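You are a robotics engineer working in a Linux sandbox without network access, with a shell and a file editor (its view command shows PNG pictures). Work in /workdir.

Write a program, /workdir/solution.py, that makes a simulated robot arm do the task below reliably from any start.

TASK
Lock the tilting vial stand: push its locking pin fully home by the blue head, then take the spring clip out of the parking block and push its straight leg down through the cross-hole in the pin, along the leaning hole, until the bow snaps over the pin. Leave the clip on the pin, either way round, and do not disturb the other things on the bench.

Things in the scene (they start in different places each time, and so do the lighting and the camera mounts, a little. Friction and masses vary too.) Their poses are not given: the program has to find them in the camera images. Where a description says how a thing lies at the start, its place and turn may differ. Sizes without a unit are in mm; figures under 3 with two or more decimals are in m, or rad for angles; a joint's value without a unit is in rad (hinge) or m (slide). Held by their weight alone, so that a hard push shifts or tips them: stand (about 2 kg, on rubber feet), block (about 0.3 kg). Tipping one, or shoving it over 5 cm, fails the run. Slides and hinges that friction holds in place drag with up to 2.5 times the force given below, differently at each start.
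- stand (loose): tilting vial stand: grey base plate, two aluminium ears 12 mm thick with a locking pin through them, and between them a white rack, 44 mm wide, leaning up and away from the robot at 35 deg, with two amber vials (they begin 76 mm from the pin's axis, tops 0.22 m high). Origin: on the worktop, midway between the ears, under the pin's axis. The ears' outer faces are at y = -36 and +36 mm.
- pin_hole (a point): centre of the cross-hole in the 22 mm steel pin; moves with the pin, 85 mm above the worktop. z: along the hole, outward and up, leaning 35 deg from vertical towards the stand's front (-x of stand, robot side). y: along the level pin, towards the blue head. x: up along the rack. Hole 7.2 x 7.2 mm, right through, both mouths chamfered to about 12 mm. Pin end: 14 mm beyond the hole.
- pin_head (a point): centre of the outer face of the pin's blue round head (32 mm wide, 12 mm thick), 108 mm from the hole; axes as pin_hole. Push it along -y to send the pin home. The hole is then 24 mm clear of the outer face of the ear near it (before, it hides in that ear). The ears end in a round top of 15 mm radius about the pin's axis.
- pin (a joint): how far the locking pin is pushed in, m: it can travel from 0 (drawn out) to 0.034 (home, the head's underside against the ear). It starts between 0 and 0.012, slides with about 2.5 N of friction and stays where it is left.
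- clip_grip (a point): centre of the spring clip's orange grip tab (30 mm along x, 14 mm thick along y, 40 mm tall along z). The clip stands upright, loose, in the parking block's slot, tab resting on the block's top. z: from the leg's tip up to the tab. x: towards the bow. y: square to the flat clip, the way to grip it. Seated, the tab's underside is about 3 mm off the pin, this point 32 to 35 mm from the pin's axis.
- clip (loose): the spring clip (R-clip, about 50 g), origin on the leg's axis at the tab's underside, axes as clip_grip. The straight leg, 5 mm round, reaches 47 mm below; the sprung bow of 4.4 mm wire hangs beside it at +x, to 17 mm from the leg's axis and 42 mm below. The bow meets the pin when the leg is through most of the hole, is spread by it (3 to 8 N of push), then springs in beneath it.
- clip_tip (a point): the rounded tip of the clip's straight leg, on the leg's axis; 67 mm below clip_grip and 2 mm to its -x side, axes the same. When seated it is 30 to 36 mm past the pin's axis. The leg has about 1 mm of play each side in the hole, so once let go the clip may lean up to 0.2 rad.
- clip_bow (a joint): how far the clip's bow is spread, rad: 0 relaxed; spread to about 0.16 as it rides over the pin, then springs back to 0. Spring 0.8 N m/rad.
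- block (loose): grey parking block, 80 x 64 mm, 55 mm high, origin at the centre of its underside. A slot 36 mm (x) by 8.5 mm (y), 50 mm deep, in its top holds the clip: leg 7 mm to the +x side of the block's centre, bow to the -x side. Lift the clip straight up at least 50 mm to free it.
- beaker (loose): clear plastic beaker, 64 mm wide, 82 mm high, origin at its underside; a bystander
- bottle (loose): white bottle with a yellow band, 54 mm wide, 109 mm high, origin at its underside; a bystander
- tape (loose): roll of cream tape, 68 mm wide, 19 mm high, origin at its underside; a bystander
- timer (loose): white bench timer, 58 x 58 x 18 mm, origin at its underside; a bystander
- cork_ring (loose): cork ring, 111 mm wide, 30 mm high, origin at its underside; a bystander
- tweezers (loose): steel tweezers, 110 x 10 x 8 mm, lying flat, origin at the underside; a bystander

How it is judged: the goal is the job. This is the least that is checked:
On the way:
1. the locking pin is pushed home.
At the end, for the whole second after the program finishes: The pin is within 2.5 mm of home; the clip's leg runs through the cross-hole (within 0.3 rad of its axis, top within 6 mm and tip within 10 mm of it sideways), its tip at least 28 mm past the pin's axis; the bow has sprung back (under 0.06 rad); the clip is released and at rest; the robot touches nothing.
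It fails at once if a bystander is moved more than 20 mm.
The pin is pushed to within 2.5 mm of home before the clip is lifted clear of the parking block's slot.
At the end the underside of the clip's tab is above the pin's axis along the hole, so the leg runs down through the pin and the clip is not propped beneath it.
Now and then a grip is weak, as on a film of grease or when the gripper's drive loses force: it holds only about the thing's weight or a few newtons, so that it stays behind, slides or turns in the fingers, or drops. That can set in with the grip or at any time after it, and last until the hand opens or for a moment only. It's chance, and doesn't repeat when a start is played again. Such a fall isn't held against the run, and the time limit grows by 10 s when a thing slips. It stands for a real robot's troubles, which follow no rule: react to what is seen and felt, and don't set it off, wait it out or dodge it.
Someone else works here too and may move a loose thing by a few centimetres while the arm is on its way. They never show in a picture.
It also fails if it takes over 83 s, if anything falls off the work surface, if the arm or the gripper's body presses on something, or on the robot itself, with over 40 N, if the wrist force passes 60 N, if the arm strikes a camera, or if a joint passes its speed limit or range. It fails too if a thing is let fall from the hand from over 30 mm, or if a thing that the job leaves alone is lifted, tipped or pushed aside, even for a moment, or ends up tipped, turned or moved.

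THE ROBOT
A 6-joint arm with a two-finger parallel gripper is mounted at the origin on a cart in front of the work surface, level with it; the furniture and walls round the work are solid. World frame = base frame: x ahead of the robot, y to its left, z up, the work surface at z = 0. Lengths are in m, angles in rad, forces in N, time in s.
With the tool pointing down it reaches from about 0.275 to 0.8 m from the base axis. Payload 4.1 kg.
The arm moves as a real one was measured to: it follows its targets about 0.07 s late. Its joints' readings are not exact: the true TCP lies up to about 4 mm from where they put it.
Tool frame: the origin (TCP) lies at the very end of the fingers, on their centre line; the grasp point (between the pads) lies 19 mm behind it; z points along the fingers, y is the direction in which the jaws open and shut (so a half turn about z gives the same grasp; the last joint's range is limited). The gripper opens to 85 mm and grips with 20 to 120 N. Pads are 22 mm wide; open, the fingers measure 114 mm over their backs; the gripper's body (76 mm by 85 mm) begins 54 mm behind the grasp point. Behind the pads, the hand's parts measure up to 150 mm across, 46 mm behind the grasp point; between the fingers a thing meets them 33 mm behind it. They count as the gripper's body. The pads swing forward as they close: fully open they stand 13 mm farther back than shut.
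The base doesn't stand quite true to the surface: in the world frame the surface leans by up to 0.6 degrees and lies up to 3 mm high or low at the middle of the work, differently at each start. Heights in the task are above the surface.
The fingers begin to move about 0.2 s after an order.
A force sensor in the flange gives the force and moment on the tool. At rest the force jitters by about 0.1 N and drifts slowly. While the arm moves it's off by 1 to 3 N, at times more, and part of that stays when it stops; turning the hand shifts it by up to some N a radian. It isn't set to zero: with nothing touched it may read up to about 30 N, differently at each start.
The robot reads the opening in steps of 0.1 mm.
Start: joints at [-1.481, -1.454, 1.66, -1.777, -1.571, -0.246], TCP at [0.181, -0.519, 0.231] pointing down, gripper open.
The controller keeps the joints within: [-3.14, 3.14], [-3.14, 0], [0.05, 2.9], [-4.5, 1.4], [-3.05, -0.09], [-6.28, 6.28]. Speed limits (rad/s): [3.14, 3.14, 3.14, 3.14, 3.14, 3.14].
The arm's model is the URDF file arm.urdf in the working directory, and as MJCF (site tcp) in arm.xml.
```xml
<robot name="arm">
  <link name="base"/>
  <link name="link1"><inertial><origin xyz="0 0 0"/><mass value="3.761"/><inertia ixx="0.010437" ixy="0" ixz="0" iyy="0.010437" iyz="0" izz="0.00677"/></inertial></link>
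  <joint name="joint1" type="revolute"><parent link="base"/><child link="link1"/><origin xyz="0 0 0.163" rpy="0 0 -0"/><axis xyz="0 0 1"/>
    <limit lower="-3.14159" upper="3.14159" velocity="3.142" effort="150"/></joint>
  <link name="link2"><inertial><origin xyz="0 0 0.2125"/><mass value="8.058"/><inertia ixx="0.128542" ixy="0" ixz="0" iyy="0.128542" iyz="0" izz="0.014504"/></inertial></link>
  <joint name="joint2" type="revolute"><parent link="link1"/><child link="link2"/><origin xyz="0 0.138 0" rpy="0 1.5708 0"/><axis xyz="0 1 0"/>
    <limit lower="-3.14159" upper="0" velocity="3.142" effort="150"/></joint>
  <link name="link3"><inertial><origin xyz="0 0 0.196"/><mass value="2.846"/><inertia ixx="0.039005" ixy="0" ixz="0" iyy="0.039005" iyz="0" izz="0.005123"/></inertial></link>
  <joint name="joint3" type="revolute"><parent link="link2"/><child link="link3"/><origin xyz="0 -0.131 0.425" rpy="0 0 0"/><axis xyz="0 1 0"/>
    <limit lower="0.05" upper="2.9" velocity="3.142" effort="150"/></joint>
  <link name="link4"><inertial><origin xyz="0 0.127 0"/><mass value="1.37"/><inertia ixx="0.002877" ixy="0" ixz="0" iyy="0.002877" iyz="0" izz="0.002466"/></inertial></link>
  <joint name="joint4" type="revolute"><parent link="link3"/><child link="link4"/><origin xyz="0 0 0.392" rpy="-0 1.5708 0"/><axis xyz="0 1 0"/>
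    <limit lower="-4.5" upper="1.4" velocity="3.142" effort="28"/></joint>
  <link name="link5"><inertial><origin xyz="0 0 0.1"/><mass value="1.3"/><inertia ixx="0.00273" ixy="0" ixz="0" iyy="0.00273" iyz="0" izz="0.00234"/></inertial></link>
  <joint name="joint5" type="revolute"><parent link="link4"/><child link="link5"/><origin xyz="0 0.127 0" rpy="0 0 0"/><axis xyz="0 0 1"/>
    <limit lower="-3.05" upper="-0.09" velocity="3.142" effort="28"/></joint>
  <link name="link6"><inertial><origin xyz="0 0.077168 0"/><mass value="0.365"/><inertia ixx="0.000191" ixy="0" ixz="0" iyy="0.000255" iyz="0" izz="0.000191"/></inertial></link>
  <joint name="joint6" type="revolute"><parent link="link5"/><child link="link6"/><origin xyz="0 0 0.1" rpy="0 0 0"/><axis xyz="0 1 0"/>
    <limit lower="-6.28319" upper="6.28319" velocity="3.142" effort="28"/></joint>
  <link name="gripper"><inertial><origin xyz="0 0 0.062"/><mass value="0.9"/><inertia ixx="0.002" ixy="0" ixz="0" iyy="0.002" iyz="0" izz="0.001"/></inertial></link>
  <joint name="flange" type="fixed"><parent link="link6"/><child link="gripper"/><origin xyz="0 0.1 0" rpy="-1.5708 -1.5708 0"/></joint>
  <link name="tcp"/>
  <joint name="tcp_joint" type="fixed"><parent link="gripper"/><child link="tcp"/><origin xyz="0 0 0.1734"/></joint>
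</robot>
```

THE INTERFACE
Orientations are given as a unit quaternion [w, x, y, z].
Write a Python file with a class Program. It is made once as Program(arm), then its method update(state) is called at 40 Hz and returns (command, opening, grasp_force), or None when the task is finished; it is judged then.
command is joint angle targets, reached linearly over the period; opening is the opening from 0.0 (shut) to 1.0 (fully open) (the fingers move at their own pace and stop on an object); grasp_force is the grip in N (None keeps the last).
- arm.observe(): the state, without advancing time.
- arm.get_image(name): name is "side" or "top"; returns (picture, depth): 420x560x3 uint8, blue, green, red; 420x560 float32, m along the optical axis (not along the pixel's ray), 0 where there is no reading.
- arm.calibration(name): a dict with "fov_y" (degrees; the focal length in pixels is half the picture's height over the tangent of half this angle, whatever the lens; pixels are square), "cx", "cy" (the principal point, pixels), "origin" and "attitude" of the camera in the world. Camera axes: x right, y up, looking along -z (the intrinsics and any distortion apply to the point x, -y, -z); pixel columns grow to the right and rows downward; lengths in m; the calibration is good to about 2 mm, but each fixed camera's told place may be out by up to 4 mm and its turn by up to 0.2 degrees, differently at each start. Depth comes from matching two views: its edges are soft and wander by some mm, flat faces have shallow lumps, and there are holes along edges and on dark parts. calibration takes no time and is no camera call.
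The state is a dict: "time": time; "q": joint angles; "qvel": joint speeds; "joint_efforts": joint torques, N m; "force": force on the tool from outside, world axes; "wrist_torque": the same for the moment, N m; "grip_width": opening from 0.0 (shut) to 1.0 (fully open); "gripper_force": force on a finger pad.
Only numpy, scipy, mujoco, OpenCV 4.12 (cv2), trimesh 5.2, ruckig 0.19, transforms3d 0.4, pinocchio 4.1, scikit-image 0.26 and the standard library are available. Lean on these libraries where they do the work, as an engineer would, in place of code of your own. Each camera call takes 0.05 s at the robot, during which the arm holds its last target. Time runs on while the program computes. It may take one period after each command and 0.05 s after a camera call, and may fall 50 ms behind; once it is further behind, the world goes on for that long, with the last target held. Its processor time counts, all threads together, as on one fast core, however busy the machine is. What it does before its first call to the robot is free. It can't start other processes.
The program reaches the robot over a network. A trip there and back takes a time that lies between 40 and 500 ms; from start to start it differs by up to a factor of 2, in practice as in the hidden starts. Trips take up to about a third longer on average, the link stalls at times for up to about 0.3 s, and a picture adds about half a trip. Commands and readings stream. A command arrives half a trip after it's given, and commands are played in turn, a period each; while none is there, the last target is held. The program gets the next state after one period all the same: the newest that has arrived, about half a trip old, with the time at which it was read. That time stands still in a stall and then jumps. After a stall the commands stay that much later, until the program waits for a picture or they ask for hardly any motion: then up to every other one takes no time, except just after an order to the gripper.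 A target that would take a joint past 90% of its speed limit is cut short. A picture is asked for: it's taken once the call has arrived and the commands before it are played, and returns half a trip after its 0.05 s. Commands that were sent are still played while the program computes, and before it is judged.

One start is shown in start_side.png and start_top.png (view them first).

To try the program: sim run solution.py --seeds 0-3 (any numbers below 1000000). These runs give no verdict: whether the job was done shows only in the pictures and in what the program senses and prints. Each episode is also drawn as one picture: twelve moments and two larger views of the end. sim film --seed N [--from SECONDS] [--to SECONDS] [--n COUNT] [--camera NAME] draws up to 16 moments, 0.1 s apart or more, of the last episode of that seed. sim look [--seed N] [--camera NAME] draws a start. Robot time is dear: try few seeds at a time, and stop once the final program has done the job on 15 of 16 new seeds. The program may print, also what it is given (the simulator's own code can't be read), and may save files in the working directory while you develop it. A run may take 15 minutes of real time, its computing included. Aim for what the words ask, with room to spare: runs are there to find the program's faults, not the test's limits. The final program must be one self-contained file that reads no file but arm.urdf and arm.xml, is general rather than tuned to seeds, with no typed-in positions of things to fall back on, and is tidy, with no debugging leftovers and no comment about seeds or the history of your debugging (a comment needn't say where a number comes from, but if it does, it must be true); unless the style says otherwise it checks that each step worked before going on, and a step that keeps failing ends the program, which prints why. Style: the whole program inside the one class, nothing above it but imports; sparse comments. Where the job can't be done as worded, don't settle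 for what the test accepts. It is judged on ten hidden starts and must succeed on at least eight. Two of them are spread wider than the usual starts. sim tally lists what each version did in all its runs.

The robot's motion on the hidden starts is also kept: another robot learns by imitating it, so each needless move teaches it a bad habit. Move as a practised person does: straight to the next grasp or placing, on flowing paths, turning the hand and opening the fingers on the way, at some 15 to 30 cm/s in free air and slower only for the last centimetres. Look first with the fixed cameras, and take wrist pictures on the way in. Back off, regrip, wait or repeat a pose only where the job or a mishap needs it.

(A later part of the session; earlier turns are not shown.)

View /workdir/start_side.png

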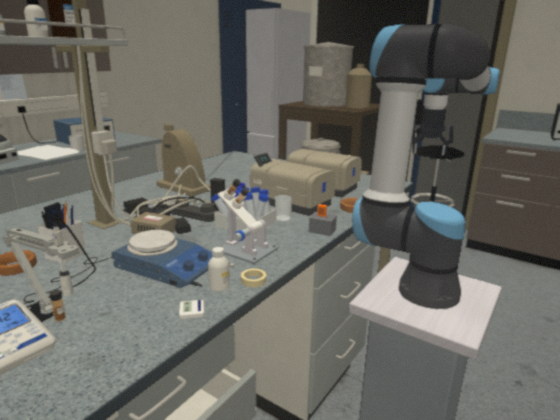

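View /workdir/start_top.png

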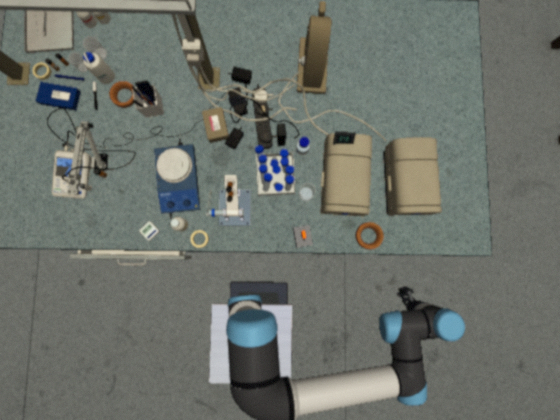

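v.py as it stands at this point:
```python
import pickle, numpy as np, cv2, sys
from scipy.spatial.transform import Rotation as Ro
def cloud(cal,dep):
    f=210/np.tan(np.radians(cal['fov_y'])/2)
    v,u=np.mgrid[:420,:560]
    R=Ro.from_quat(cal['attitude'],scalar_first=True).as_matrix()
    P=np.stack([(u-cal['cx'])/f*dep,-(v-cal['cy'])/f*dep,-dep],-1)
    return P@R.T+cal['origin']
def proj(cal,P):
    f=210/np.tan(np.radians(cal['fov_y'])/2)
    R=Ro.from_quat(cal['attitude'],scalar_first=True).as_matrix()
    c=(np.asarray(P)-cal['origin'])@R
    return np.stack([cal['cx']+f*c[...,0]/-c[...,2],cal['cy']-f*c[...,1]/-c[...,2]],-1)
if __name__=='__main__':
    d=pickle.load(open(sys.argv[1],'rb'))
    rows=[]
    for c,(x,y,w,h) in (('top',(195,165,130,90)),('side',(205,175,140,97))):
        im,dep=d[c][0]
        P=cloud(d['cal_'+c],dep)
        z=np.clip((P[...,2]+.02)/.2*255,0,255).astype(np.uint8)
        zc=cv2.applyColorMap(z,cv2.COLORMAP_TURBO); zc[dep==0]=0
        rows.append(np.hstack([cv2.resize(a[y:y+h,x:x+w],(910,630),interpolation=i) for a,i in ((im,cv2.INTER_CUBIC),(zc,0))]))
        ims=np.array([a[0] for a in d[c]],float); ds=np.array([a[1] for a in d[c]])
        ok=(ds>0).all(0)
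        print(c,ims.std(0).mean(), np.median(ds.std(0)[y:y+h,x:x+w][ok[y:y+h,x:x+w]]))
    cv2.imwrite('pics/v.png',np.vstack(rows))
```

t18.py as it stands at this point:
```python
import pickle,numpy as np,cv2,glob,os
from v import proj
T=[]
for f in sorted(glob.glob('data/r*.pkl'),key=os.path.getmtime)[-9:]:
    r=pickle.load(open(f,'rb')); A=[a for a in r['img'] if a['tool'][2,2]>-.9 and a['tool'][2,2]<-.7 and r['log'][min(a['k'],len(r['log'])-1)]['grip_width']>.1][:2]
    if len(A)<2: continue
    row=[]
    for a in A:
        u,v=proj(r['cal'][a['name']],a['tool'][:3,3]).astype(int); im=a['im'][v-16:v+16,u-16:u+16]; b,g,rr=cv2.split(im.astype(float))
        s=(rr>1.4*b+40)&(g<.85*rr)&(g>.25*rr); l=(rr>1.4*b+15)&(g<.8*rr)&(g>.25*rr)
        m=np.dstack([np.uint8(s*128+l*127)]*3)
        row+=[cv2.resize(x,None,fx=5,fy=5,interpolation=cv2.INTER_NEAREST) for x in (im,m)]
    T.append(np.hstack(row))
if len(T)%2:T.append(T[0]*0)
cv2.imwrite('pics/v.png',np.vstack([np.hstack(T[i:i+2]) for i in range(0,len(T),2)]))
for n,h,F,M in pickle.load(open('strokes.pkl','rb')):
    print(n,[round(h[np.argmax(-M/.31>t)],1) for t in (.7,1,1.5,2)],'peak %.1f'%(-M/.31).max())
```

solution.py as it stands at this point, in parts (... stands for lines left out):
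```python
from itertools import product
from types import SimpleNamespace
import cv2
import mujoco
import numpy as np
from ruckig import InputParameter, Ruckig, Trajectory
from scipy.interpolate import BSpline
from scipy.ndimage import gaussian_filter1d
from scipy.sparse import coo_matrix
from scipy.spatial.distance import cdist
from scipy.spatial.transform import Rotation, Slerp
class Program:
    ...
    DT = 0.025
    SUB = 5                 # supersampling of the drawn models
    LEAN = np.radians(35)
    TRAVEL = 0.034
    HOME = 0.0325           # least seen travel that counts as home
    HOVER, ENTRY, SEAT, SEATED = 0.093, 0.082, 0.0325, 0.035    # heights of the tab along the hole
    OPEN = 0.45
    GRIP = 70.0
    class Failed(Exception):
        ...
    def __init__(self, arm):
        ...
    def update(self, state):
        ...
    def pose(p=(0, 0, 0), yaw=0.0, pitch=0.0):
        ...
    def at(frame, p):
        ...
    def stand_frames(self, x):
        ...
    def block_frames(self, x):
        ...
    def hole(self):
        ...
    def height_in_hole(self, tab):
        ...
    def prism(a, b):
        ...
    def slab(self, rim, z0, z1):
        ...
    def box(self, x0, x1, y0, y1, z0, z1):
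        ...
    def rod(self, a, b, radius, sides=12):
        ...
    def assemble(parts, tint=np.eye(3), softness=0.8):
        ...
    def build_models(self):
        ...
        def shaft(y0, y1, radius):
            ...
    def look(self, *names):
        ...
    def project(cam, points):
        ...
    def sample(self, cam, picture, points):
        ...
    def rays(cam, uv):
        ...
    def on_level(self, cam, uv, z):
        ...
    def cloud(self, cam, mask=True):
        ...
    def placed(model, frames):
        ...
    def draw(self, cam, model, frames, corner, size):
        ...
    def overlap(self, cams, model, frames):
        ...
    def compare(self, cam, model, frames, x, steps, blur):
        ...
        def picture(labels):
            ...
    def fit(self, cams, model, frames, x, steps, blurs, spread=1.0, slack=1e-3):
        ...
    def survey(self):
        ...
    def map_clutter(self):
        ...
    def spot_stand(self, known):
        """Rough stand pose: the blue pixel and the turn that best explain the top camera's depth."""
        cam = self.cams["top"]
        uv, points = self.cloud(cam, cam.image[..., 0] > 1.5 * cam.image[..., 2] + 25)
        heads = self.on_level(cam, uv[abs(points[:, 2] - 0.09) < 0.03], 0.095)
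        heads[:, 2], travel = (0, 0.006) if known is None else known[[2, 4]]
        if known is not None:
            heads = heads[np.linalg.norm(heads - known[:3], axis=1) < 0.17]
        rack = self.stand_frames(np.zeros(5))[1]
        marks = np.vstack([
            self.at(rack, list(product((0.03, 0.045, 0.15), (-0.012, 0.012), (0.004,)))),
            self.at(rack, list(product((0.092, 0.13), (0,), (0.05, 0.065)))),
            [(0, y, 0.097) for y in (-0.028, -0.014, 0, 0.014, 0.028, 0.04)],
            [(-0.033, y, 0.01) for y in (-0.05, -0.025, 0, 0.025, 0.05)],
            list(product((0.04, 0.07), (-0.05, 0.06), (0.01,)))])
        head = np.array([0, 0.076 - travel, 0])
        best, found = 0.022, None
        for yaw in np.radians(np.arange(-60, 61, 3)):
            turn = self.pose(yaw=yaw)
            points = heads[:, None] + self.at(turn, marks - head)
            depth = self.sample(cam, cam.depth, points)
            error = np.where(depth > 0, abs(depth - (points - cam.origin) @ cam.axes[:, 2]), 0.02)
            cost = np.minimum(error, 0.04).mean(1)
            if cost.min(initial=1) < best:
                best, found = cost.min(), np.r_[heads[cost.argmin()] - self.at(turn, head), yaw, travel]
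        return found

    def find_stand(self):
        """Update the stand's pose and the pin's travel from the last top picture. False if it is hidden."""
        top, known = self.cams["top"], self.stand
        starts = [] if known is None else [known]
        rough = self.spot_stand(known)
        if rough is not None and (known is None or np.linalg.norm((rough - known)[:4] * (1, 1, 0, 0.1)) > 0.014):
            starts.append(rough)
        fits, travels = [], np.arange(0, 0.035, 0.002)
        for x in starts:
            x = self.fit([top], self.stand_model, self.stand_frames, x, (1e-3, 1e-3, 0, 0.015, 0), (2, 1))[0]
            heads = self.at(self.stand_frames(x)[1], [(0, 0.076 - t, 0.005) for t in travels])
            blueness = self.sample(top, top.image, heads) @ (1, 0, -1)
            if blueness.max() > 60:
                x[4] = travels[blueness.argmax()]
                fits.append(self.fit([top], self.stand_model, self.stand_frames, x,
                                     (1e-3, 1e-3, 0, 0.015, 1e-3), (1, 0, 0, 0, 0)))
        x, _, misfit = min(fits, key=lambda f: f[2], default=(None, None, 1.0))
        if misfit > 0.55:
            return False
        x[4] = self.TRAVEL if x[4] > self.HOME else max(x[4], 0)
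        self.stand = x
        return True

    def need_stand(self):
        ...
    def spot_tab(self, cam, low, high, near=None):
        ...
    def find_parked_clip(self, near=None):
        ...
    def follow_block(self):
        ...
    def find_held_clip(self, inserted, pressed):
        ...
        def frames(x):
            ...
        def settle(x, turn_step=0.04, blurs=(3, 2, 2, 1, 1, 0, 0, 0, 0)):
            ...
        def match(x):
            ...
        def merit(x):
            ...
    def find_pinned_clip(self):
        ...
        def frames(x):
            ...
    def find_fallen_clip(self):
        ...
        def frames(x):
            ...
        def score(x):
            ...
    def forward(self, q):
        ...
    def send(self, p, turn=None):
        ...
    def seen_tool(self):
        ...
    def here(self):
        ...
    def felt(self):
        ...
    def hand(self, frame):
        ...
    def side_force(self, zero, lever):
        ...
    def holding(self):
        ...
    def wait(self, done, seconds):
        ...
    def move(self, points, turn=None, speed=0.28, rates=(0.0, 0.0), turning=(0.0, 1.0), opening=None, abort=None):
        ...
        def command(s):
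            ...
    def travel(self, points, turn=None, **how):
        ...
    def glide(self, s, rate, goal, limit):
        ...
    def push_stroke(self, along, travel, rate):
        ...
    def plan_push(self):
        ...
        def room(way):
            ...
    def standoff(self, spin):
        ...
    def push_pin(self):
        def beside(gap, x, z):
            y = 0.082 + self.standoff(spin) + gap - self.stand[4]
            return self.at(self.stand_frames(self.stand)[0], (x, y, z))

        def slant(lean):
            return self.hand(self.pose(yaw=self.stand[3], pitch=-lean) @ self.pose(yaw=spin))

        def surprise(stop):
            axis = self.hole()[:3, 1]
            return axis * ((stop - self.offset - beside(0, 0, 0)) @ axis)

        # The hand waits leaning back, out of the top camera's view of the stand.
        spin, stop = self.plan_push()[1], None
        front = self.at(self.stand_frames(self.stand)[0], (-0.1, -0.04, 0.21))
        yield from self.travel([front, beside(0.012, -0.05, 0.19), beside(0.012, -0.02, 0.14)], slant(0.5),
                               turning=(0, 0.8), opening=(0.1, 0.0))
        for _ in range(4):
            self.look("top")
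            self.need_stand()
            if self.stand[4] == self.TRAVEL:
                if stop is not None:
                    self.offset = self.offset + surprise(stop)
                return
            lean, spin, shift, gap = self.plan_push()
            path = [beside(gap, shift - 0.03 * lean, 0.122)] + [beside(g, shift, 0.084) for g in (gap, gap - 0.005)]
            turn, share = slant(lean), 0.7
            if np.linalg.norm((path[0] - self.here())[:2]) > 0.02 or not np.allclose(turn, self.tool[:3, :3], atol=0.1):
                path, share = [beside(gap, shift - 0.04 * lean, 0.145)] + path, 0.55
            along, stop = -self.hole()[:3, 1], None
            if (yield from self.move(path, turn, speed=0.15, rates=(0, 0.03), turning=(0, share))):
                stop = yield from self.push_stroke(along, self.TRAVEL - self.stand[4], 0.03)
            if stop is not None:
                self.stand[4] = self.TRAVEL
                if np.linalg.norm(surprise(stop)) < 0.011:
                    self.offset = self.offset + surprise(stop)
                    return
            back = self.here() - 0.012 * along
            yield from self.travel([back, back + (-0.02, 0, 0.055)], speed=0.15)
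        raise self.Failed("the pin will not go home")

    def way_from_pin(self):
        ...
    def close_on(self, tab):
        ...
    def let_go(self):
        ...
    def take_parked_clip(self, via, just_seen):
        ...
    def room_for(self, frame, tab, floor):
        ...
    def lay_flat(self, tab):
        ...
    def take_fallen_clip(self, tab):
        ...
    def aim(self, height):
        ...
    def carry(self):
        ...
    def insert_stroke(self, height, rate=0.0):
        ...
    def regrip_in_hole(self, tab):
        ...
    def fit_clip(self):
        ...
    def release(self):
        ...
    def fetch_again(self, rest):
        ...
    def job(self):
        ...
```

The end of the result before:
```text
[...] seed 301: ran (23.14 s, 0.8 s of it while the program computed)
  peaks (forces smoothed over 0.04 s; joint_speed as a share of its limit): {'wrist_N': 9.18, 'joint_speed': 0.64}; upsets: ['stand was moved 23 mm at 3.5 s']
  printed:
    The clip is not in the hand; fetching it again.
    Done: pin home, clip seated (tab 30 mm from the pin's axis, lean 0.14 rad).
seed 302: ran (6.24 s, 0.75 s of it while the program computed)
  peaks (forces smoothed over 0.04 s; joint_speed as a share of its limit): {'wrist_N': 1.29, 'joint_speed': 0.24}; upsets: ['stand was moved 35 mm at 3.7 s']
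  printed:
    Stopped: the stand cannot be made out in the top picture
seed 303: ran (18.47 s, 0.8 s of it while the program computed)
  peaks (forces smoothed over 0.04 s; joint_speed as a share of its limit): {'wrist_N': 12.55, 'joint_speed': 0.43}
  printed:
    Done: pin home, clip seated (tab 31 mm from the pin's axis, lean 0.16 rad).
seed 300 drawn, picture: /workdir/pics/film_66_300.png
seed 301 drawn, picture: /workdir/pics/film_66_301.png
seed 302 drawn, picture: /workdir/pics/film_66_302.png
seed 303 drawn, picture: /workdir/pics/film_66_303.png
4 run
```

```bash
cd /workdir && sim run dev.py --seeds 302 | tee /tmp/o; export OMP_NUM_THREADS=1 OPENBLAS_NUM_THREADS=1; n=$(grep -o 'rec [0-9]*' /tmp/o | cut -d' ' -f2); python t17.py $n 2>&1 | head -20; python - <<E
import pickle,cv2,numpy as np
from v import proj
r=pickle.load(open('data/r$n.pkl','rb')); A=[a for a in r['img'] if a['name']=='top']
u,v=proj(r['cal']['top'],A[1]['tool'][:3,3]*[1,1,.5])
T=[cv2.resize(cv2.getRectSubPix(a['im'],(140,140),(float(u),float(v))),None,fx=5,fy=5,interpolation=cv2.INTER_CUBIC) for a in A[:2]]
cv2.imwrite('pics/v.png',np.hstack(T))
E
```

View /workdir/pics/v.png

```text
seed 302: ran (6.16 s, 0.5 s of it while the program computed)
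  peaks (forces smoothed over 0.04 s; joint_speed as a share of its limit): {'wrist_N': 1.29, 'joint_speed': 0.24}; upsets: ['stand was moved 35 mm at 3.6 s']
  printed:
    Stopped: the stand cannot be made out in the top picture
    rec 2421
seed 302 drawn, picture: /workdir/pics/film_67_302.png
1 run
    stand_model 1 [624.1  95.    0.  -52.4   6. ] -> [623.8  92.8   0.   26.3   6. ] [ 0. -0.] misfit 0.16 
    stand_model 1 [623.8  92.8   0.   26.3   6. ] -> [624.1  92.6   0.   28.8   9.4] [-0.  0.] misfit 0.20 
    stand_model 2 [624.1  92.6   0.   28.8   9.4] -> [624.4  91.4  -3.1  18.9   9.4] [-0.6 -0.2  0.1 -0.2] misfit 0.27 
    block_model 2 [  443.9  -294.2    71.9 -2918.4     0.      0. ] -> [  444.3  -296.1    67.8 -2962.1     4.7     6.6] [-0.3 -0.1  0.1  0. ] misfit 0.22 ov 0.80
    stand_model 1 [624.4  91.4  -3.1  18.9   9.4] -> [621.9  95.7  -3.1  11.8   9.4] [-0.  0.] misfit 0.53 
    stand_model 1 [ 702.  -107.3   -3.1 -261.8    9.4] -> [ 700.3 -107.2   -3.1 -267.9    9.4] [0. 0.] misfit 0.69 
    stand_model 1 [ 700.3 -107.2   -3.1 -267.9    4. ] -> [ 700.5 -110.2   -3.1 -271.9    1.5] [0. 0.] misfit 0.71 
Stopped: the stand cannot be made out in the top picture
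Traceback (most recent call last):
  File "/workdir/t17.py", line 35, in <module>
    cv2.imwrite('pics/v.png',np.vstack(T))
                             ~~~~~~~~~^^^
ValueError: need at least one array to concatenate
```

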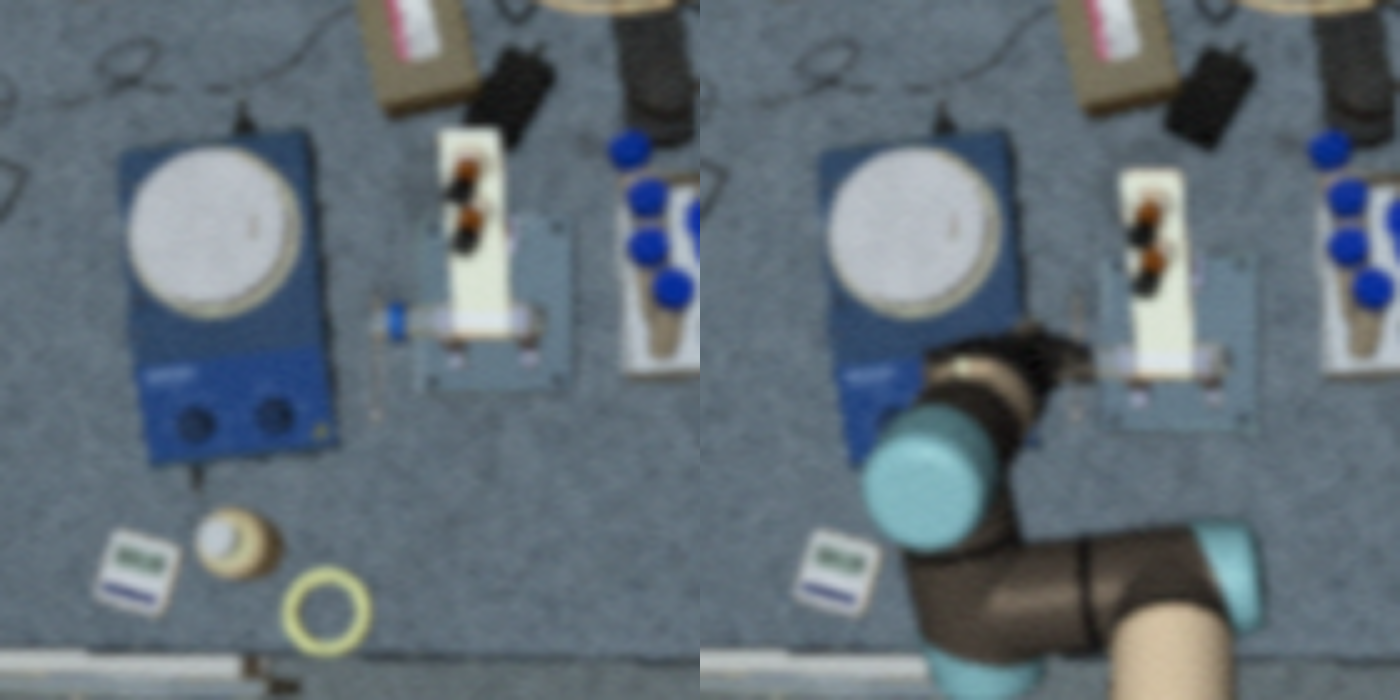

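```bash
cd /workdir && export OMP_NUM_THREADS=1 OPENBLAS_NUM_THREADS=1; cp solution.py v300.py && python - <<'E'
s=open('solution.py').read()
def rep(a,b):
    global s
    assert s.count(a)==1,a
    s=s.replace(a,b)
rep('''        """Rough stand pose: the blue pixel and the turn that best explain the top camera's depth."""
        cam = self.cams["top"]
        uv, points = self.cloud(cam, cam.image[..., 0] > 1.5 * cam.image[..., 2] + 25)
        heads = self.on_level(cam, uv[abs(points[:, 2] - 0.09) < 0.03], 0.095)
        heads[:, 2], travel = (0, 0.006) if known is None else known[[2, 4]]
        if known is not None:
            heads = heads[np.linalg.norm(heads - known[:3], axis=1) < 0.17]
''','''        """Rough stand pose that best explains the top camera's depth, at a blue pixel or near the known pose."""
        cam = self.cams["top"]
        if known is None:
            uv, points = self.cloud(cam, cam.image[..., 0] > 1.5 * cam.image[..., 2] + 25)
            places = self.on_level(cam, uv[abs(points[:, 2] - 0.09) < 0.03], 0.095) * (1, 1, 0)
            anchor, yaws, travel = np.array([0, 0.07, 0]), np.radians(np.arange(-60, 61, 3)), 0.006
        else:
            shifts = np.arange(-0.07, 0.071, 0.005)
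            places = known[:3] + list(product(shifts, shifts, (0,)))
            anchor, yaws, travel = np.zeros(3), known[3] + np.arange(-0.3, 0.31, 0.06), known[4]
''')
rep('''        head = np.array([0, 0.076 - travel, 0])
        best, found = 0.022, None
        for yaw in np.radians(np.arange(-60, 61, 3)):
''','''        best, found = 0.022, None
        for yaw in yaws:
''')
rep("points = heads[:, None] + self.at(turn, marks - head)","points = places[:, None] + self.at(turn, marks - anchor)")
rep("np.r_[heads[cost.argmin()] - self.at(turn, head), yaw, travel]","np.r_[places[cost.argmin()] - self.at(turn, anchor), yaw, travel]")
rep('''                                     (1e-3, 1e-3, 0, 0.015, 1e-3), (1, 0, 0, 0, 0)))
''','''                                     (1e-3, 1e-3, 0, 0.015, 1e-3), (1, 0, 0, 0, 0)))
            elif known is not None and known[4] < self.TRAVEL:  # the hand may hide the head; the rest must fit well
                fit = self.fit([top], self.stand_model, self.stand_frames, x, (1e-3, 1e-3, 0, 0.015, 0), (1, 0, 0, 0))
                fits += [fit] if fit[2] < 0.4 else []
''')
rep('''            self.look("top")
            self.need_stand()
            if self.stand[4] == self.TRAVEL:
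''','''            self.look("top")
            if not self.find_stand():
                yield from self.travel([self.here() + (-0.09, 0, 0.06)])
                self.look("top")
                self.need_stand()
            if self.stand[4] == self.TRAVEL:
''')
open('solution.py','w').write(s)
E
awk 'length>120' solution.py
cat > t19.py <<'E'
import pickle,glob,os,time,numpy as np,solution,v300
np.set_printoptions(precision=1,suppress=True,linewidth=200)
rng=np.random.default_rng(0)
for f in sorted(glob.glob('data/r*.pkl'),key=os.path.getmtime)[-13:]:
    r=pickle.load(open(f,'rb'))
    class A:
        i=0
        def calibration(s,n): return r['cal'][n]
        def get_image(s,n):
            while True:
                a=r['img'][s.i]; s.i+=1
                if a['name']==n: return a['im'],a['dep']
    p=solution.Program(A()); p.survey(); print(f,p.stand*1e3)
    n=sum(a['name']=='top' for a in r['img'])-1
    for k in range(min(n,4)):
        p.look('top'); s0=p.stand.copy()
        if k: s0[4]=p.TRAVEL
        p.stand=s0.copy(); v300.Program.spot_stand
        t=time.process_time(); ok=p.find_stand(); t=time.process_time()-t; ref=p.stand.copy(); out=[]
        if k<2:
          for a in np.arange(6)*np.pi/3+rng.uniform(0,1):
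            d=rng.uniform(.01,.055); p.stand=np.r_[ref[:4],s0[4]]+[d*np.cos(a),d*np.sin(a),0,rng.uniform(-.15,.15),0]
            o=p.find_stand(); out.append('%.1f'%np.linalg.norm((p.stand-ref)*[1e3,1e3,0,60,1e3]) if o else 'X')
        p.stand=ref; print('   ',k,ok,(ref-s0)*1e3,'%.2fs'%t,*out)
E
python t19.py
```

```text
data/r38435.pkl [ 455.5   36.4   -1.4 -239.1    9. ]
    0 True [-0.  -0.2  0.   4.6 -0.1] 0.12s 0.1 0.3 0.1 0.1 0.1 0.0
    1 True [ 0.1 -0.   0.  -0.5  0. ] 0.16s 0.1 0.1 0.1 0.2 0.0 0.1
    2 True [0.2 0.  0.  0.5 0. ] 0.19s
    3 True [-0.3 -0.   0.   0.2  0. ] 0.17s
data/r40228.pkl [ 427.4   46.4   -0.3 -167.4    1.4]
    0 True [ 0.  -0.2  0.   1.4 -0.2] 0.10s 0.1 0.1 0.0 0.0 0.1 0.1
    1 True [-0.2 -0.8  0.   4.3  0. ] 0.16s 0.0 0.0 0.1 0.0 0.4 0.0
    2 True [0.3 0.  0.  0.3 0. ] 0.12s
    3 True [-0.3  0.1  0.  -1.2  0. ] 0.10s
data/r63651.pkl [ 603.4  112.4    0.9 -148.5    4.8]
    0 True [-0.  -0.3  0.   7.1 -0. ] 0.14s 0.3 0.3 0.2 0.3 0.3 0.2
    1 True [-0.1  0.1  0.  -1.9  0. ] 0.10s 0.3 0.2 0.2 0.2 0.4 0.2
    2 True [ 0.4 -0.   0.   0.1  0. ] 0.10s
    3 True [-0.4  0.   0.  -0.9  0. ] 0.19s
data/r96493.pkl [ 458.7   -3.2   -1.1 -225.1    7. ]
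    0 True [ 0.1  0.   0.  -3.2 -0.1] 0.08s 0.3 0.1 0.2 0.2 0.2 0.1
    1 True [-0.2 -0.1  0.  -1.7  0. ] 0.10s 0.1 0.3 0.2 0.1 0.3 0.0
data/r12833.pkl [435.9  27.7  -0.7 242.7   2.4]
    0 True [ 0.1 -0.   0.   0.9 -0.1] 0.08s 0.0 0.0 0.0 0.1 0.2 0.2
    1 True [ 0.1  0.2  0.  -4.8  0. ] 0.13s 0.1 0.0 0.2 0.2 0.1 0.2
data/r12657.pkl [ 567.1  106.1   -4.5 -139.7    3.6]
    0 True [-18.9 -10.3   0.   -4.6   0.2] 0.22s 0.1 0.0 0.0 0.0 0.1 0.0
    1 True [-0.2 -0.3  0.   1.8  0. ] 0.12s 0.0 0.1 0.0 0.1 0.1 0.0
data/r74890.pkl [526.9 107.4  -1.4  32.7   3.8]
    0 True [-13.   20.9   0.    6.7  -0.8] 0.20s 0.2 0.4 0.1 0.5 0.1 0.1
    1 True [ 0.  -0.2  0.  -0.2  0. ] 0.12s 0.1 0.2 0.2 0.2 0.1 0.0
    2 True [0.1 0.  0.  0.  0. ] 0.10s
    3 True [-0.1  0.2  0.  -2.8  0. ] 0.16s
data/r15629.pkl [ 445.6   45.5   -3.1 -206.3    4.8]
    0 True [ 0.   0.   0.  -2.5 -0.1] 0.25s 0.1 0.1 0.2 0.1 0.1 0.1
    1 True [ 0.2  0.3  0.  -3.1  0. ] 0.07s 0.1 0.1 0.0 0.1 0.1 0.1
    2 True [-0.   0.1  0.  -0.6  0. ] 0.08s
data/r35118.pkl [566.4 105.   -2.3 222.5   0.9]
    0 True [ 0.   0.2  0.  -3.5 -0. ] 0.09s 0.0 0.2 0.0 0.1 0.0 0.1
    1 True [ 0.   0.1  0.  -1.2  0. ] 0.16s 0.1 0.0 0.0 0.0 0.0 0.1
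    2 True [ 0.2  0.4  0.  -4.5  0. ] 0.12s
    3 True [-0.4 -0.5  0.   4.7  0. ] 0.12s
data/r37409.pkl [ 481.2   58.4   -2.4 -212.6    6.8]
    0 True [16.7 -9.3  0.   1.8  0. ] 0.19s 0.1 0.1 0.2 0.3 0.2 0.1
    1 True [ 0.1  0.   0.  -2.   0. ] 0.12s 0.1 0.1 0.1 0.1 0.0 0.1
    2 True [ 0.2  0.4  0.  -4.5  0. ] 0.11s
    3 True [-0.3 -0.3  0.   3.5  0. ] 0.11s
data/r60275.pkl [ 508.3   99.    -0.7 -102.8    9.6]
    0 True [-24.3   8.1   0.   -3.4  -0.2] 0.20s 0.1 0.1 0.2 0.1 0.2 0.1
    1 True [-0.1  0.2  0.  -1.1  0. ] 0.15s 0.1 0.1 0.1 0.2 0.1 0.2
    2 True [0.4 0.  0.  0.3 0. ] 0.12s
    3 True [-0.5 -0.   0.   0.2  0. ] 0.09s
data/r2279.pkl [570.3 110.   -4.  194.2  12.3]
    0 True [-0.1  0.   0.   1.  -0.2] 0.11s 0.0 0.0 0.1 0.1 0.0 0.0
    1 True [ 0.2  0.4  0.  -5.5  0. ] 0.08s 0.1 X 0.1 0.1 0.1 0.1
    2 True [-0.3  0.3  0.  -3.3  0. ] 0.10s
    3 True [ 0.4 -0.3  0.   3.3  0. ] 0.09s
data/r2421.pkl [624.4  91.4  -3.1  18.9   9.4]
    0 True [-32.2  11.3   0.   12.1   0. ] 0.16s 0.0 0.0 0.0 0.0 0.0 0.2
```

```bash
cd /workdir && sim run solution.py --seeds 302 && sim run solution.py --seeds 400-403
```

```text
seed 302: ran (19.68 s, 0.8 s of it while the program computed)
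  peaks (forces smoothed over 0.04 s; joint_speed as a share of its limit): {'wrist_N': 11.19, 'joint_speed': 0.42}; upsets: ['stand was moved 35 mm at 3.5 s']
  printed:
    Done: pin home, clip seated (tab 27 mm from the pin's axis, lean 0.10 rad).
seed 302 drawn, picture: /workdir/pics/film_68_302.png
1 run
seed 400: ran (20.52 s, 1.1 s of it while the program computed)
  peaks (forces smoothed over 0.04 s; joint_speed as a share of its limit): {'wrist_N': 9.39, 'joint_speed': 0.36}
  printed:
    Done: pin home, clip seated (tab 28 mm from the pin's axis, lean 0.16 rad).
seed 401: ran (19.42 s, 1.1 s of it while the program computed)
  peaks (forces smoothed over 0.04 s; joint_speed as a share of its limit): {'wrist_N': 11.69, 'joint_speed': 0.42}; upsets: ['stand was moved 19 mm at 4.2 s']
  printed:
    Done: pin home, clip seated (tab 29 mm from the pin's axis, lean 0.14 rad).
seed 402: ran (18.42 s, 0.63 s of it while the program computed)
  peaks (forces smoothed over 0.04 s; joint_speed as a share of its limit): {'wrist_N': 11.75, 'joint_speed': 0.51}; upsets: ['stand was moved 20 mm at 2.5 s']
  printed:
    Done: pin home, clip seated (tab 30 mm from the pin's axis, lean 0.18 rad).
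seed 403: ran (20.57 s, 1.18 s of it while the program computed)
  peaks (forces smoothed over 0.04 s; joint_speed as a share of its limit): {'wrist_N': 10.24, 'joint_speed': 0.33}; upsets: ['stand was moved 28 mm at 3.7 s']
  printed:
    Done: pin home, clip seated (tab 29 mm from the pin's axis, lean 0.14 rad).
seed 400 drawn, picture: /workdir/pics/film_72_400.png
seed 401 drawn, picture: /workdir/pics/film_72_401.png
seed 402 drawn, picture: /workdir/pics/film_72_402.png
seed 403 drawn, picture: /workdir/pics/film_72_403.png
4 run
```

```bash
cd /workdir && sim run solution.py --seeds 404-407
```

```text
seed 404: ran (18.72 s, 0.74 s of it while the program computed)
  peaks (forces smoothed over 0.04 s; joint_speed as a share of its limit): {'wrist_N': 11.32, 'joint_speed': 0.45}; upsets: ['stand was moved 27 mm at 3.6 s']
  printed:
    Done: pin home, clip seated (tab 28 mm from the pin's axis, lean 0.16 rad).
seed 405: ran (22.52 s, 0.87 s of it while the program computed)
  peaks (forces smoothed over 0.04 s; joint_speed as a share of its limit): {'wrist_N': 12.28, 'joint_speed': 0.35}
  printed:
    The clip is not in the hand; fetching it again.
    Done: pin home, clip seated (tab 30 mm from the pin's axis, lean 0.16 rad).
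seed 406: ran (17.71 s, 0.73 s of it while the program computed)
  peaks (forces smoothed over 0.04 s; joint_speed as a share of its limit): {'wrist_N': 12.63, 'joint_speed': 0.4}
  printed:
    Done: pin home, clip seated (tab 29 mm from the pin's axis, lean 0.18 rad).
seed 407: ran (22.54 s, 0.81 s of it while the program computed)
  peaks (forces smoothed over 0.04 s; joint_speed as a share of its limit): {'wrist_N': 11.6, 'joint_speed': 0.5}
  printed:
    The clip is not in the hand; fetching it again.
    Done: pin home, clip seated (tab 29 mm from the pin's axis, lean 0.18 rad).
seed 404 drawn, picture: /workdir/pics/film_76_404.png
seed 405 drawn, picture: /workdir/pics/film_76_405.png
seed 406 drawn, picture: /workdir/pics/film_76_406.png
seed 407 drawn, picture: /workdir/pics/film_76_407.png
4 run
```

```bash
cd /workdir && sim run solution.py --seeds 408-411
```

```text
seed 408: ran (18.12 s, 0.69 s of it while the program computed)
  peaks (forces smoothed over 0.04 s; joint_speed as a share of its limit): {'wrist_N': 13.03, 'joint_speed': 0.47}; upsets: ['stand was moved 26 mm at 2.4 s']
  printed:
    Done: pin home, clip seated (tab 29 mm from the pin's axis, lean 0.17 rad).
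seed 409: ran (18.37 s, 0.67 s of it while the program computed)
  peaks (forces smoothed over 0.04 s; joint_speed as a share of its limit): {'wrist_N': 11.32, 'joint_speed': 0.38}
  printed:
    Done: pin home, clip seated (tab 29 mm from the pin's axis, lean 0.16 rad).
seed 410: ran (19.05 s, 0.63 s of it while the program computed)
  peaks (forces smoothed over 0.04 s; joint_speed as a share of its limit): {'wrist_N': 12.59, 'joint_speed': 0.49}
  printed:
    Done: pin home, clip seated (tab 30 mm from the pin's axis, lean 0.15 rad).
seed 411: ran (19.15 s, 0.82 s of it while the program computed)
  peaks (forces smoothed over 0.04 s; joint_speed as a share of its limit): {'wrist_N': 11.94, 'joint_speed': 0.49}; upsets: ['stand was moved 29 mm at 3.9 s']
  printed:
    Done: pin home, clip seated (tab 28 mm from the pin's axis, lean 0.19 rad).
seed 408 drawn, picture: /workdir/pics/film_80_408.png
seed 409 drawn, picture: /workdir/pics/film_80_409.png
seed 410 drawn, picture: /workdir/pics/film_80_410.png
seed 411 drawn, picture: /workdir/pics/film_80_411.png
4 run
```

```bash
cd /workdir && sim run solution.py --seeds 412-415
```

```text
seed 412: ran (19.8 s, 0.92 s of it while the program computed)
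  peaks (forces smoothed over 0.04 s; joint_speed as a share of its limit): {'wrist_N': 10.88, 'joint_speed': 0.45}
  printed:
    Done: pin home, clip seated (tab 29 mm from the pin's axis, lean 0.17 rad).
seed 413: ran (18.03 s, 1.13 s of it while the program computed)
  peaks (forces smoothed over 0.04 s; joint_speed as a share of its limit): {'wrist_N': 13.94, 'joint_speed': 0.46}; upsets: ['stand was moved 29 mm at 3.3 s']
  printed:
    Done: pin home, clip seated (tab 29 mm from the pin's axis, lean 0.18 rad).
seed 414: ran (20.0 s, 0.97 s of it while the program computed)
  peaks (forces smoothed over 0.04 s; joint_speed as a share of its limit): {'wrist_N': 8.93, 'joint_speed': 0.38}
  printed:
    Done: pin home, clip seated (tab 28 mm from the pin's axis, lean 0.12 rad).
seed 415: ran (19.02 s, 0.9 s of it while the program computed)
  peaks (forces smoothed over 0.04 s; joint_speed as a share of its limit): {'wrist_N': 9.8, 'joint_speed': 0.58}
  printed:
    Done: pin home, clip seated (tab 28 mm from the pin's axis, lean 0.17 rad).
seed 412 drawn, picture: /workdir/pics/film_84_412.png
seed 413 drawn, picture: /workdir/pics/film_84_413.png
seed 414 drawn, picture: /workdir/pics/film_84_414.png
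seed 415 drawn, picture: /workdir/pics/film_84_415.png
4 run
```

View /workdir/pics/film_84_413.png

View /workdir/pics/film_76_407.png

```bash
cd /workdir && sim tally; grep -n -i 'seed\|debug\|note\|pickle\|open(' solution.py; grep -n '#\|print(' solution.py; wc -l solution.py
```

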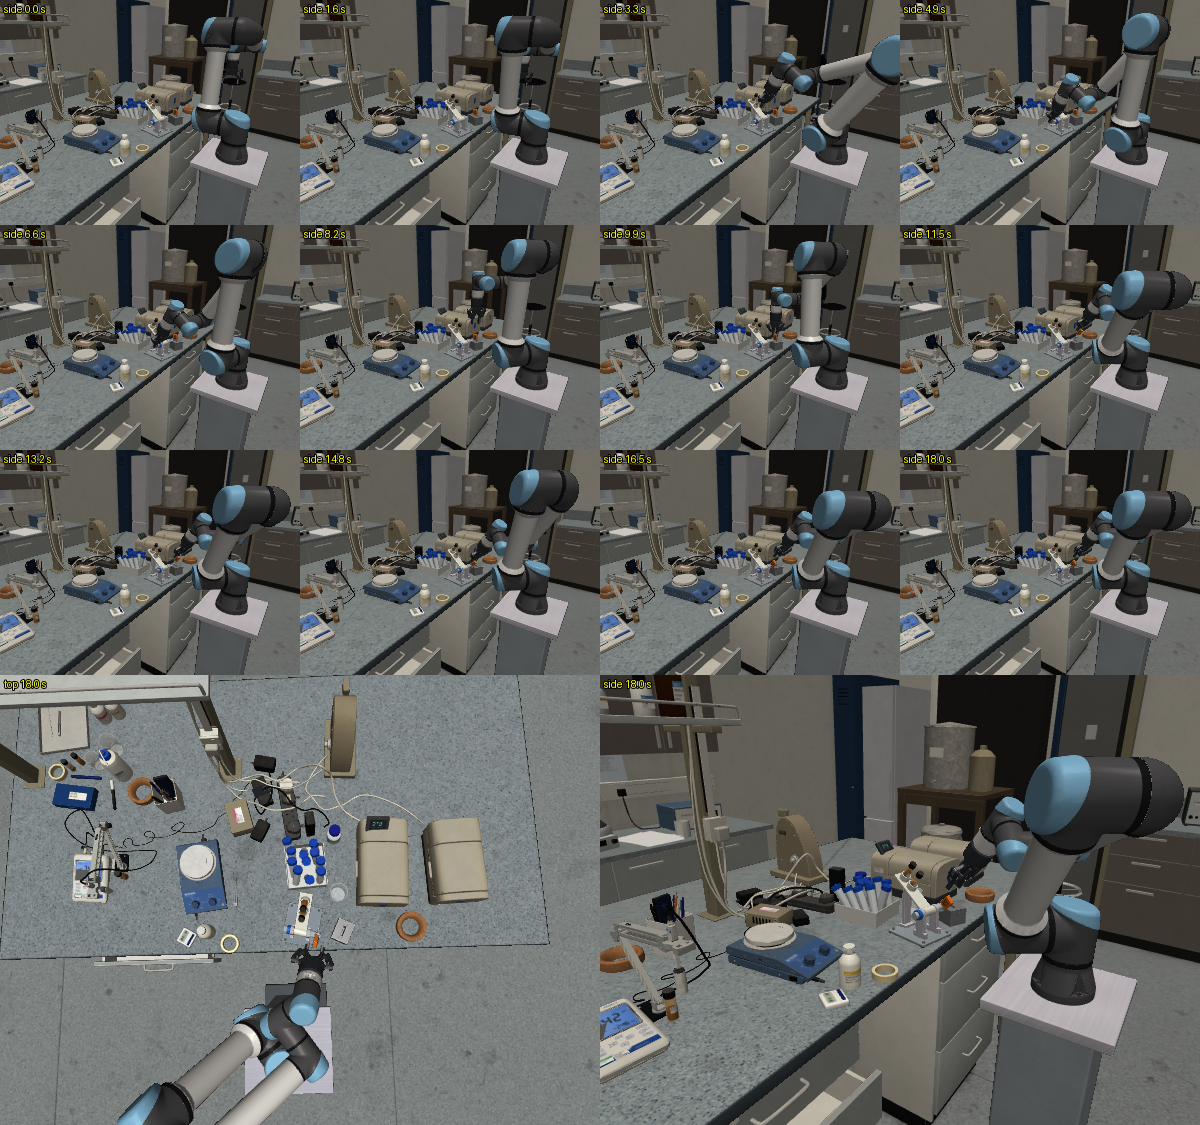

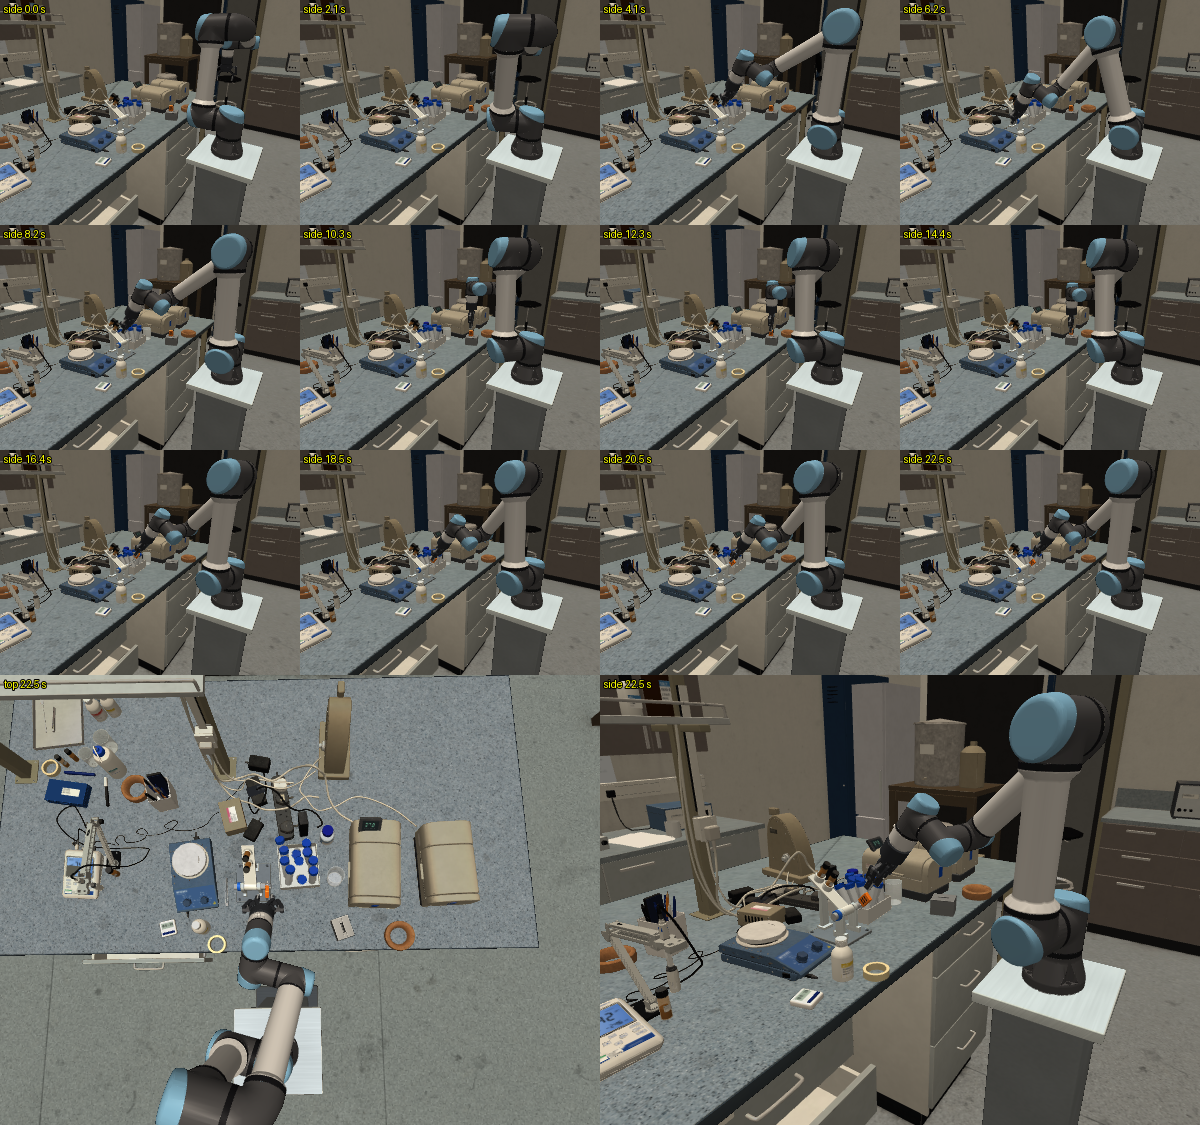

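```text
versions 1-2: 8 runs
version 3, dev.py: 15 runs, on seeds 0-12; peak wrist force 29 N, highest fall 2 mm, largest shift of a thing to be left alone 0 mm
version 4, drop.py: 4 runs, on seeds 7-10; peak wrist force 64 N, highest fall 776 mm, largest shift of a thing to be left alone 0 mm
version 5, drop.py: 3 runs, on seeds 3-4,7; peak wrist force 61 N, highest fall 78 mm, largest shift of a thing to be left alone 1 mm
version 6, drop.py: 2 runs, on seeds 4; peak wrist force 8 N, highest fall 84 mm, largest shift of a thing to be left alone 0 mm
version 7, slip.py: 4 runs, on seeds 1-2; peak wrist force 26 N, highest fall 79 mm, largest shift of a thing to be left alone 2 mm
version 8, slip.py: 2 runs, on seeds 1-2; peak wrist force 12 N, highest fall 6 mm, largest shift of a thing to be left alone 4 mm
version 9, solution.py: 4 runs, on seeds 100-103; peak wrist force 60 N, highest fall 0 mm, largest shift of a thing to be left alone 7 mm
version 10, pre.py: 1 runs, on seeds 102; peak wrist force 2 N, highest fall 0 mm, largest shift of a thing to be left alone 0 mm
version 11, dev.py: 4 runs, on seeds 102,212,302; peak wrist force 49 N, highest fall 0 mm, largest shift of a thing to be left alone 0 mm
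version 12, solution.py: 16 runs, on seeds 200-215; peak wrist force 50 N, highest fall 12 mm, largest shift of a thing to be left alone 3 mm
version 13, solution.py: 4 runs, on seeds 300-303; peak wrist force 13 N, highest fall 7 mm, largest shift of a thing to be left alone 0 mm
version 14, solution.py as it stands: 17 runs, on seeds 302,400-415; peak wrist force 14 N, highest fall 1 mm, largest shift of a thing to be left alone 2 mm
23:    SUB = 5                 # supersampling of the drawn models
26:    HOME = 0.0325           # least seen travel that counts as home
27:    HOVER, ENTRY, SEAT, SEATED = 0.093, 0.082, 0.0325, 0.035    # heights of the tab along the hole
54:            print("Stopped:", reason)
57:    # ---- geometry ----
89:    # ---- models of the things, in mm ----
155:        # Off the block the tab is told by its hue, with little weight on brightness.
158:        # A centre far out along the jaws' axis draws just the nearer finger over the tab.
165:    # ---- model fitting ----
253:        # Each material's colour is linear in the face normal; the background is carried in from outside.
316:    # ---- finding things ----
387:            elif known is not None and known[4] < self.TRAVEL:  # the hand may hide the head; the rest must fit well
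430:        if x[4] < 0:  # the bow hangs on the side of the block's centre
475:            # Only a press on the pin can drive the clip deeper into the hand.
484:        # A small turn is taken for noise unless a stroke has just missed.
543:    # ---- motion ----
608:        # Tight bends count as longer than they are, which slows the hand in them.
648:    # ---- the pin ----
720:        # The hand waits leaning back, out of the top camera's view of the stand.
758:    # ---- the clip ----
825:        # Feel for the bench, then rise by as much as the pads swing forward in closing.
852:        # A grip that fades while the leg is still in the slot is given up there.
878:            # The bow is felt to meet the pin 26 mm before the seat; that keeps the tab from striking the pin.
895:        print("The clip is in the hole but not seated; gripping it again.")
942:        print("The clip is not in the hand; fetching it again.")
981:            print("The pin has crept out; pushing it home again.")
985:        print(f"Done: pin home, clip seated (tab {height * 1000:.0f} mm from the pin's axis, lean {lean:.2f} rad).")
985 solution.py
```

```bash
cd /workdir && for s in 302 $(seq 400 415); do sim film --seed $s --n 2 --camera top; done > /tmp/films; cat /tmp/films | tail -3; python -c "
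import cv2;print(cv2.imread(open('/tmp/films').read().split()[-1]).shape)"
```

```text
picture: /workdir/pics/part_17_413.png
picture: /workdir/pics/part_18_414.png
picture: /workdir/pics/part_19_415.png
(450, 1200, 3)
```

```bash
cd /workdir && python - <<'E'
import cv2,numpy as np
T=[]
for f in [l.split()[-1] for l in open('/tmp/films')]:
    im=cv2.imread(f); a,b=im[:,:600].astype(float),im[:,600:].astype(float)
    d=np.clip(128+(b-a)*3,0,255)[170:300,150:450].astype(np.uint8)
    d=cv2.resize(d,None,fx=1.7,fy=1.7); cv2.putText(d,f[-7:-4],(5,18),0,.6,(0,0,255),2); T.append(d)
T.append(cv2.resize(im[170:300,150:450],None,fx=1.7,fy=1.7))
cv2.imwrite('pics/v.png',np.vstack([np.hstack(T[i:i+3]) for i in range(0,18,3)]))
E
```

View /workdir/pics/v.png

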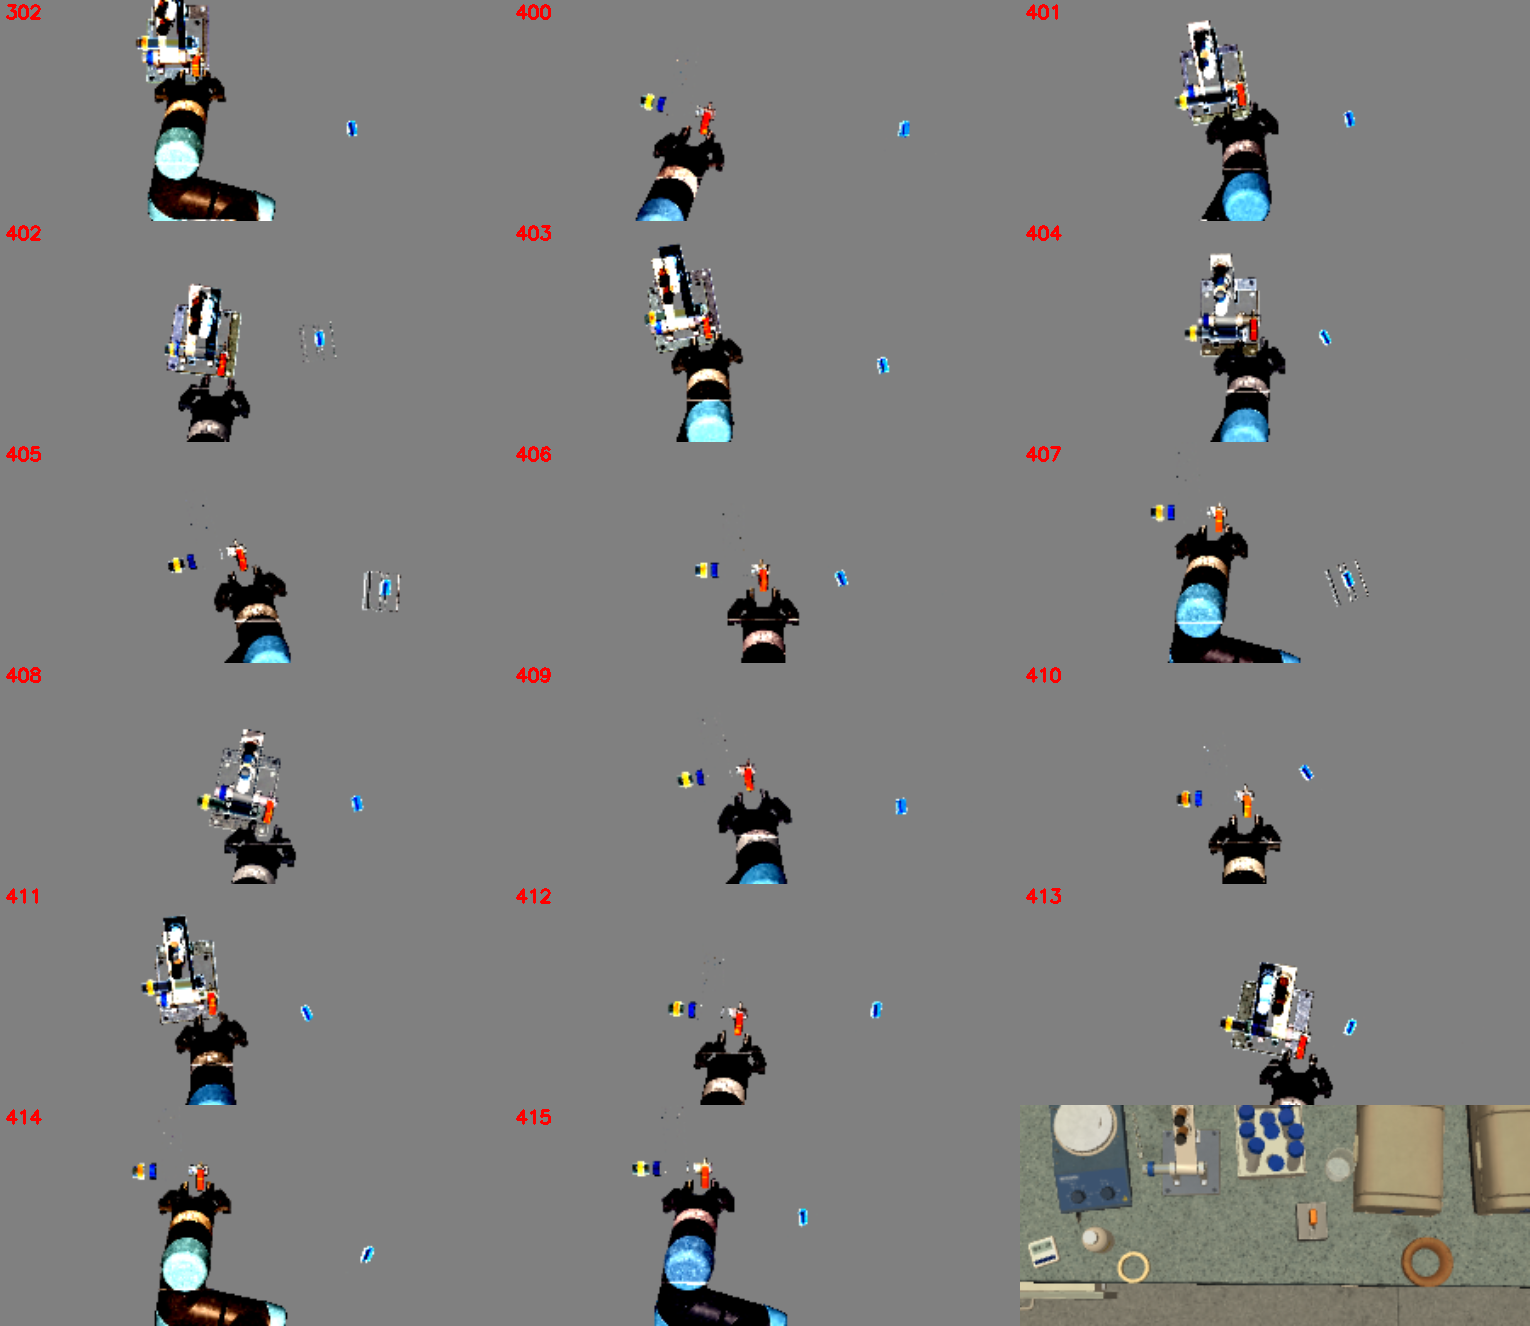

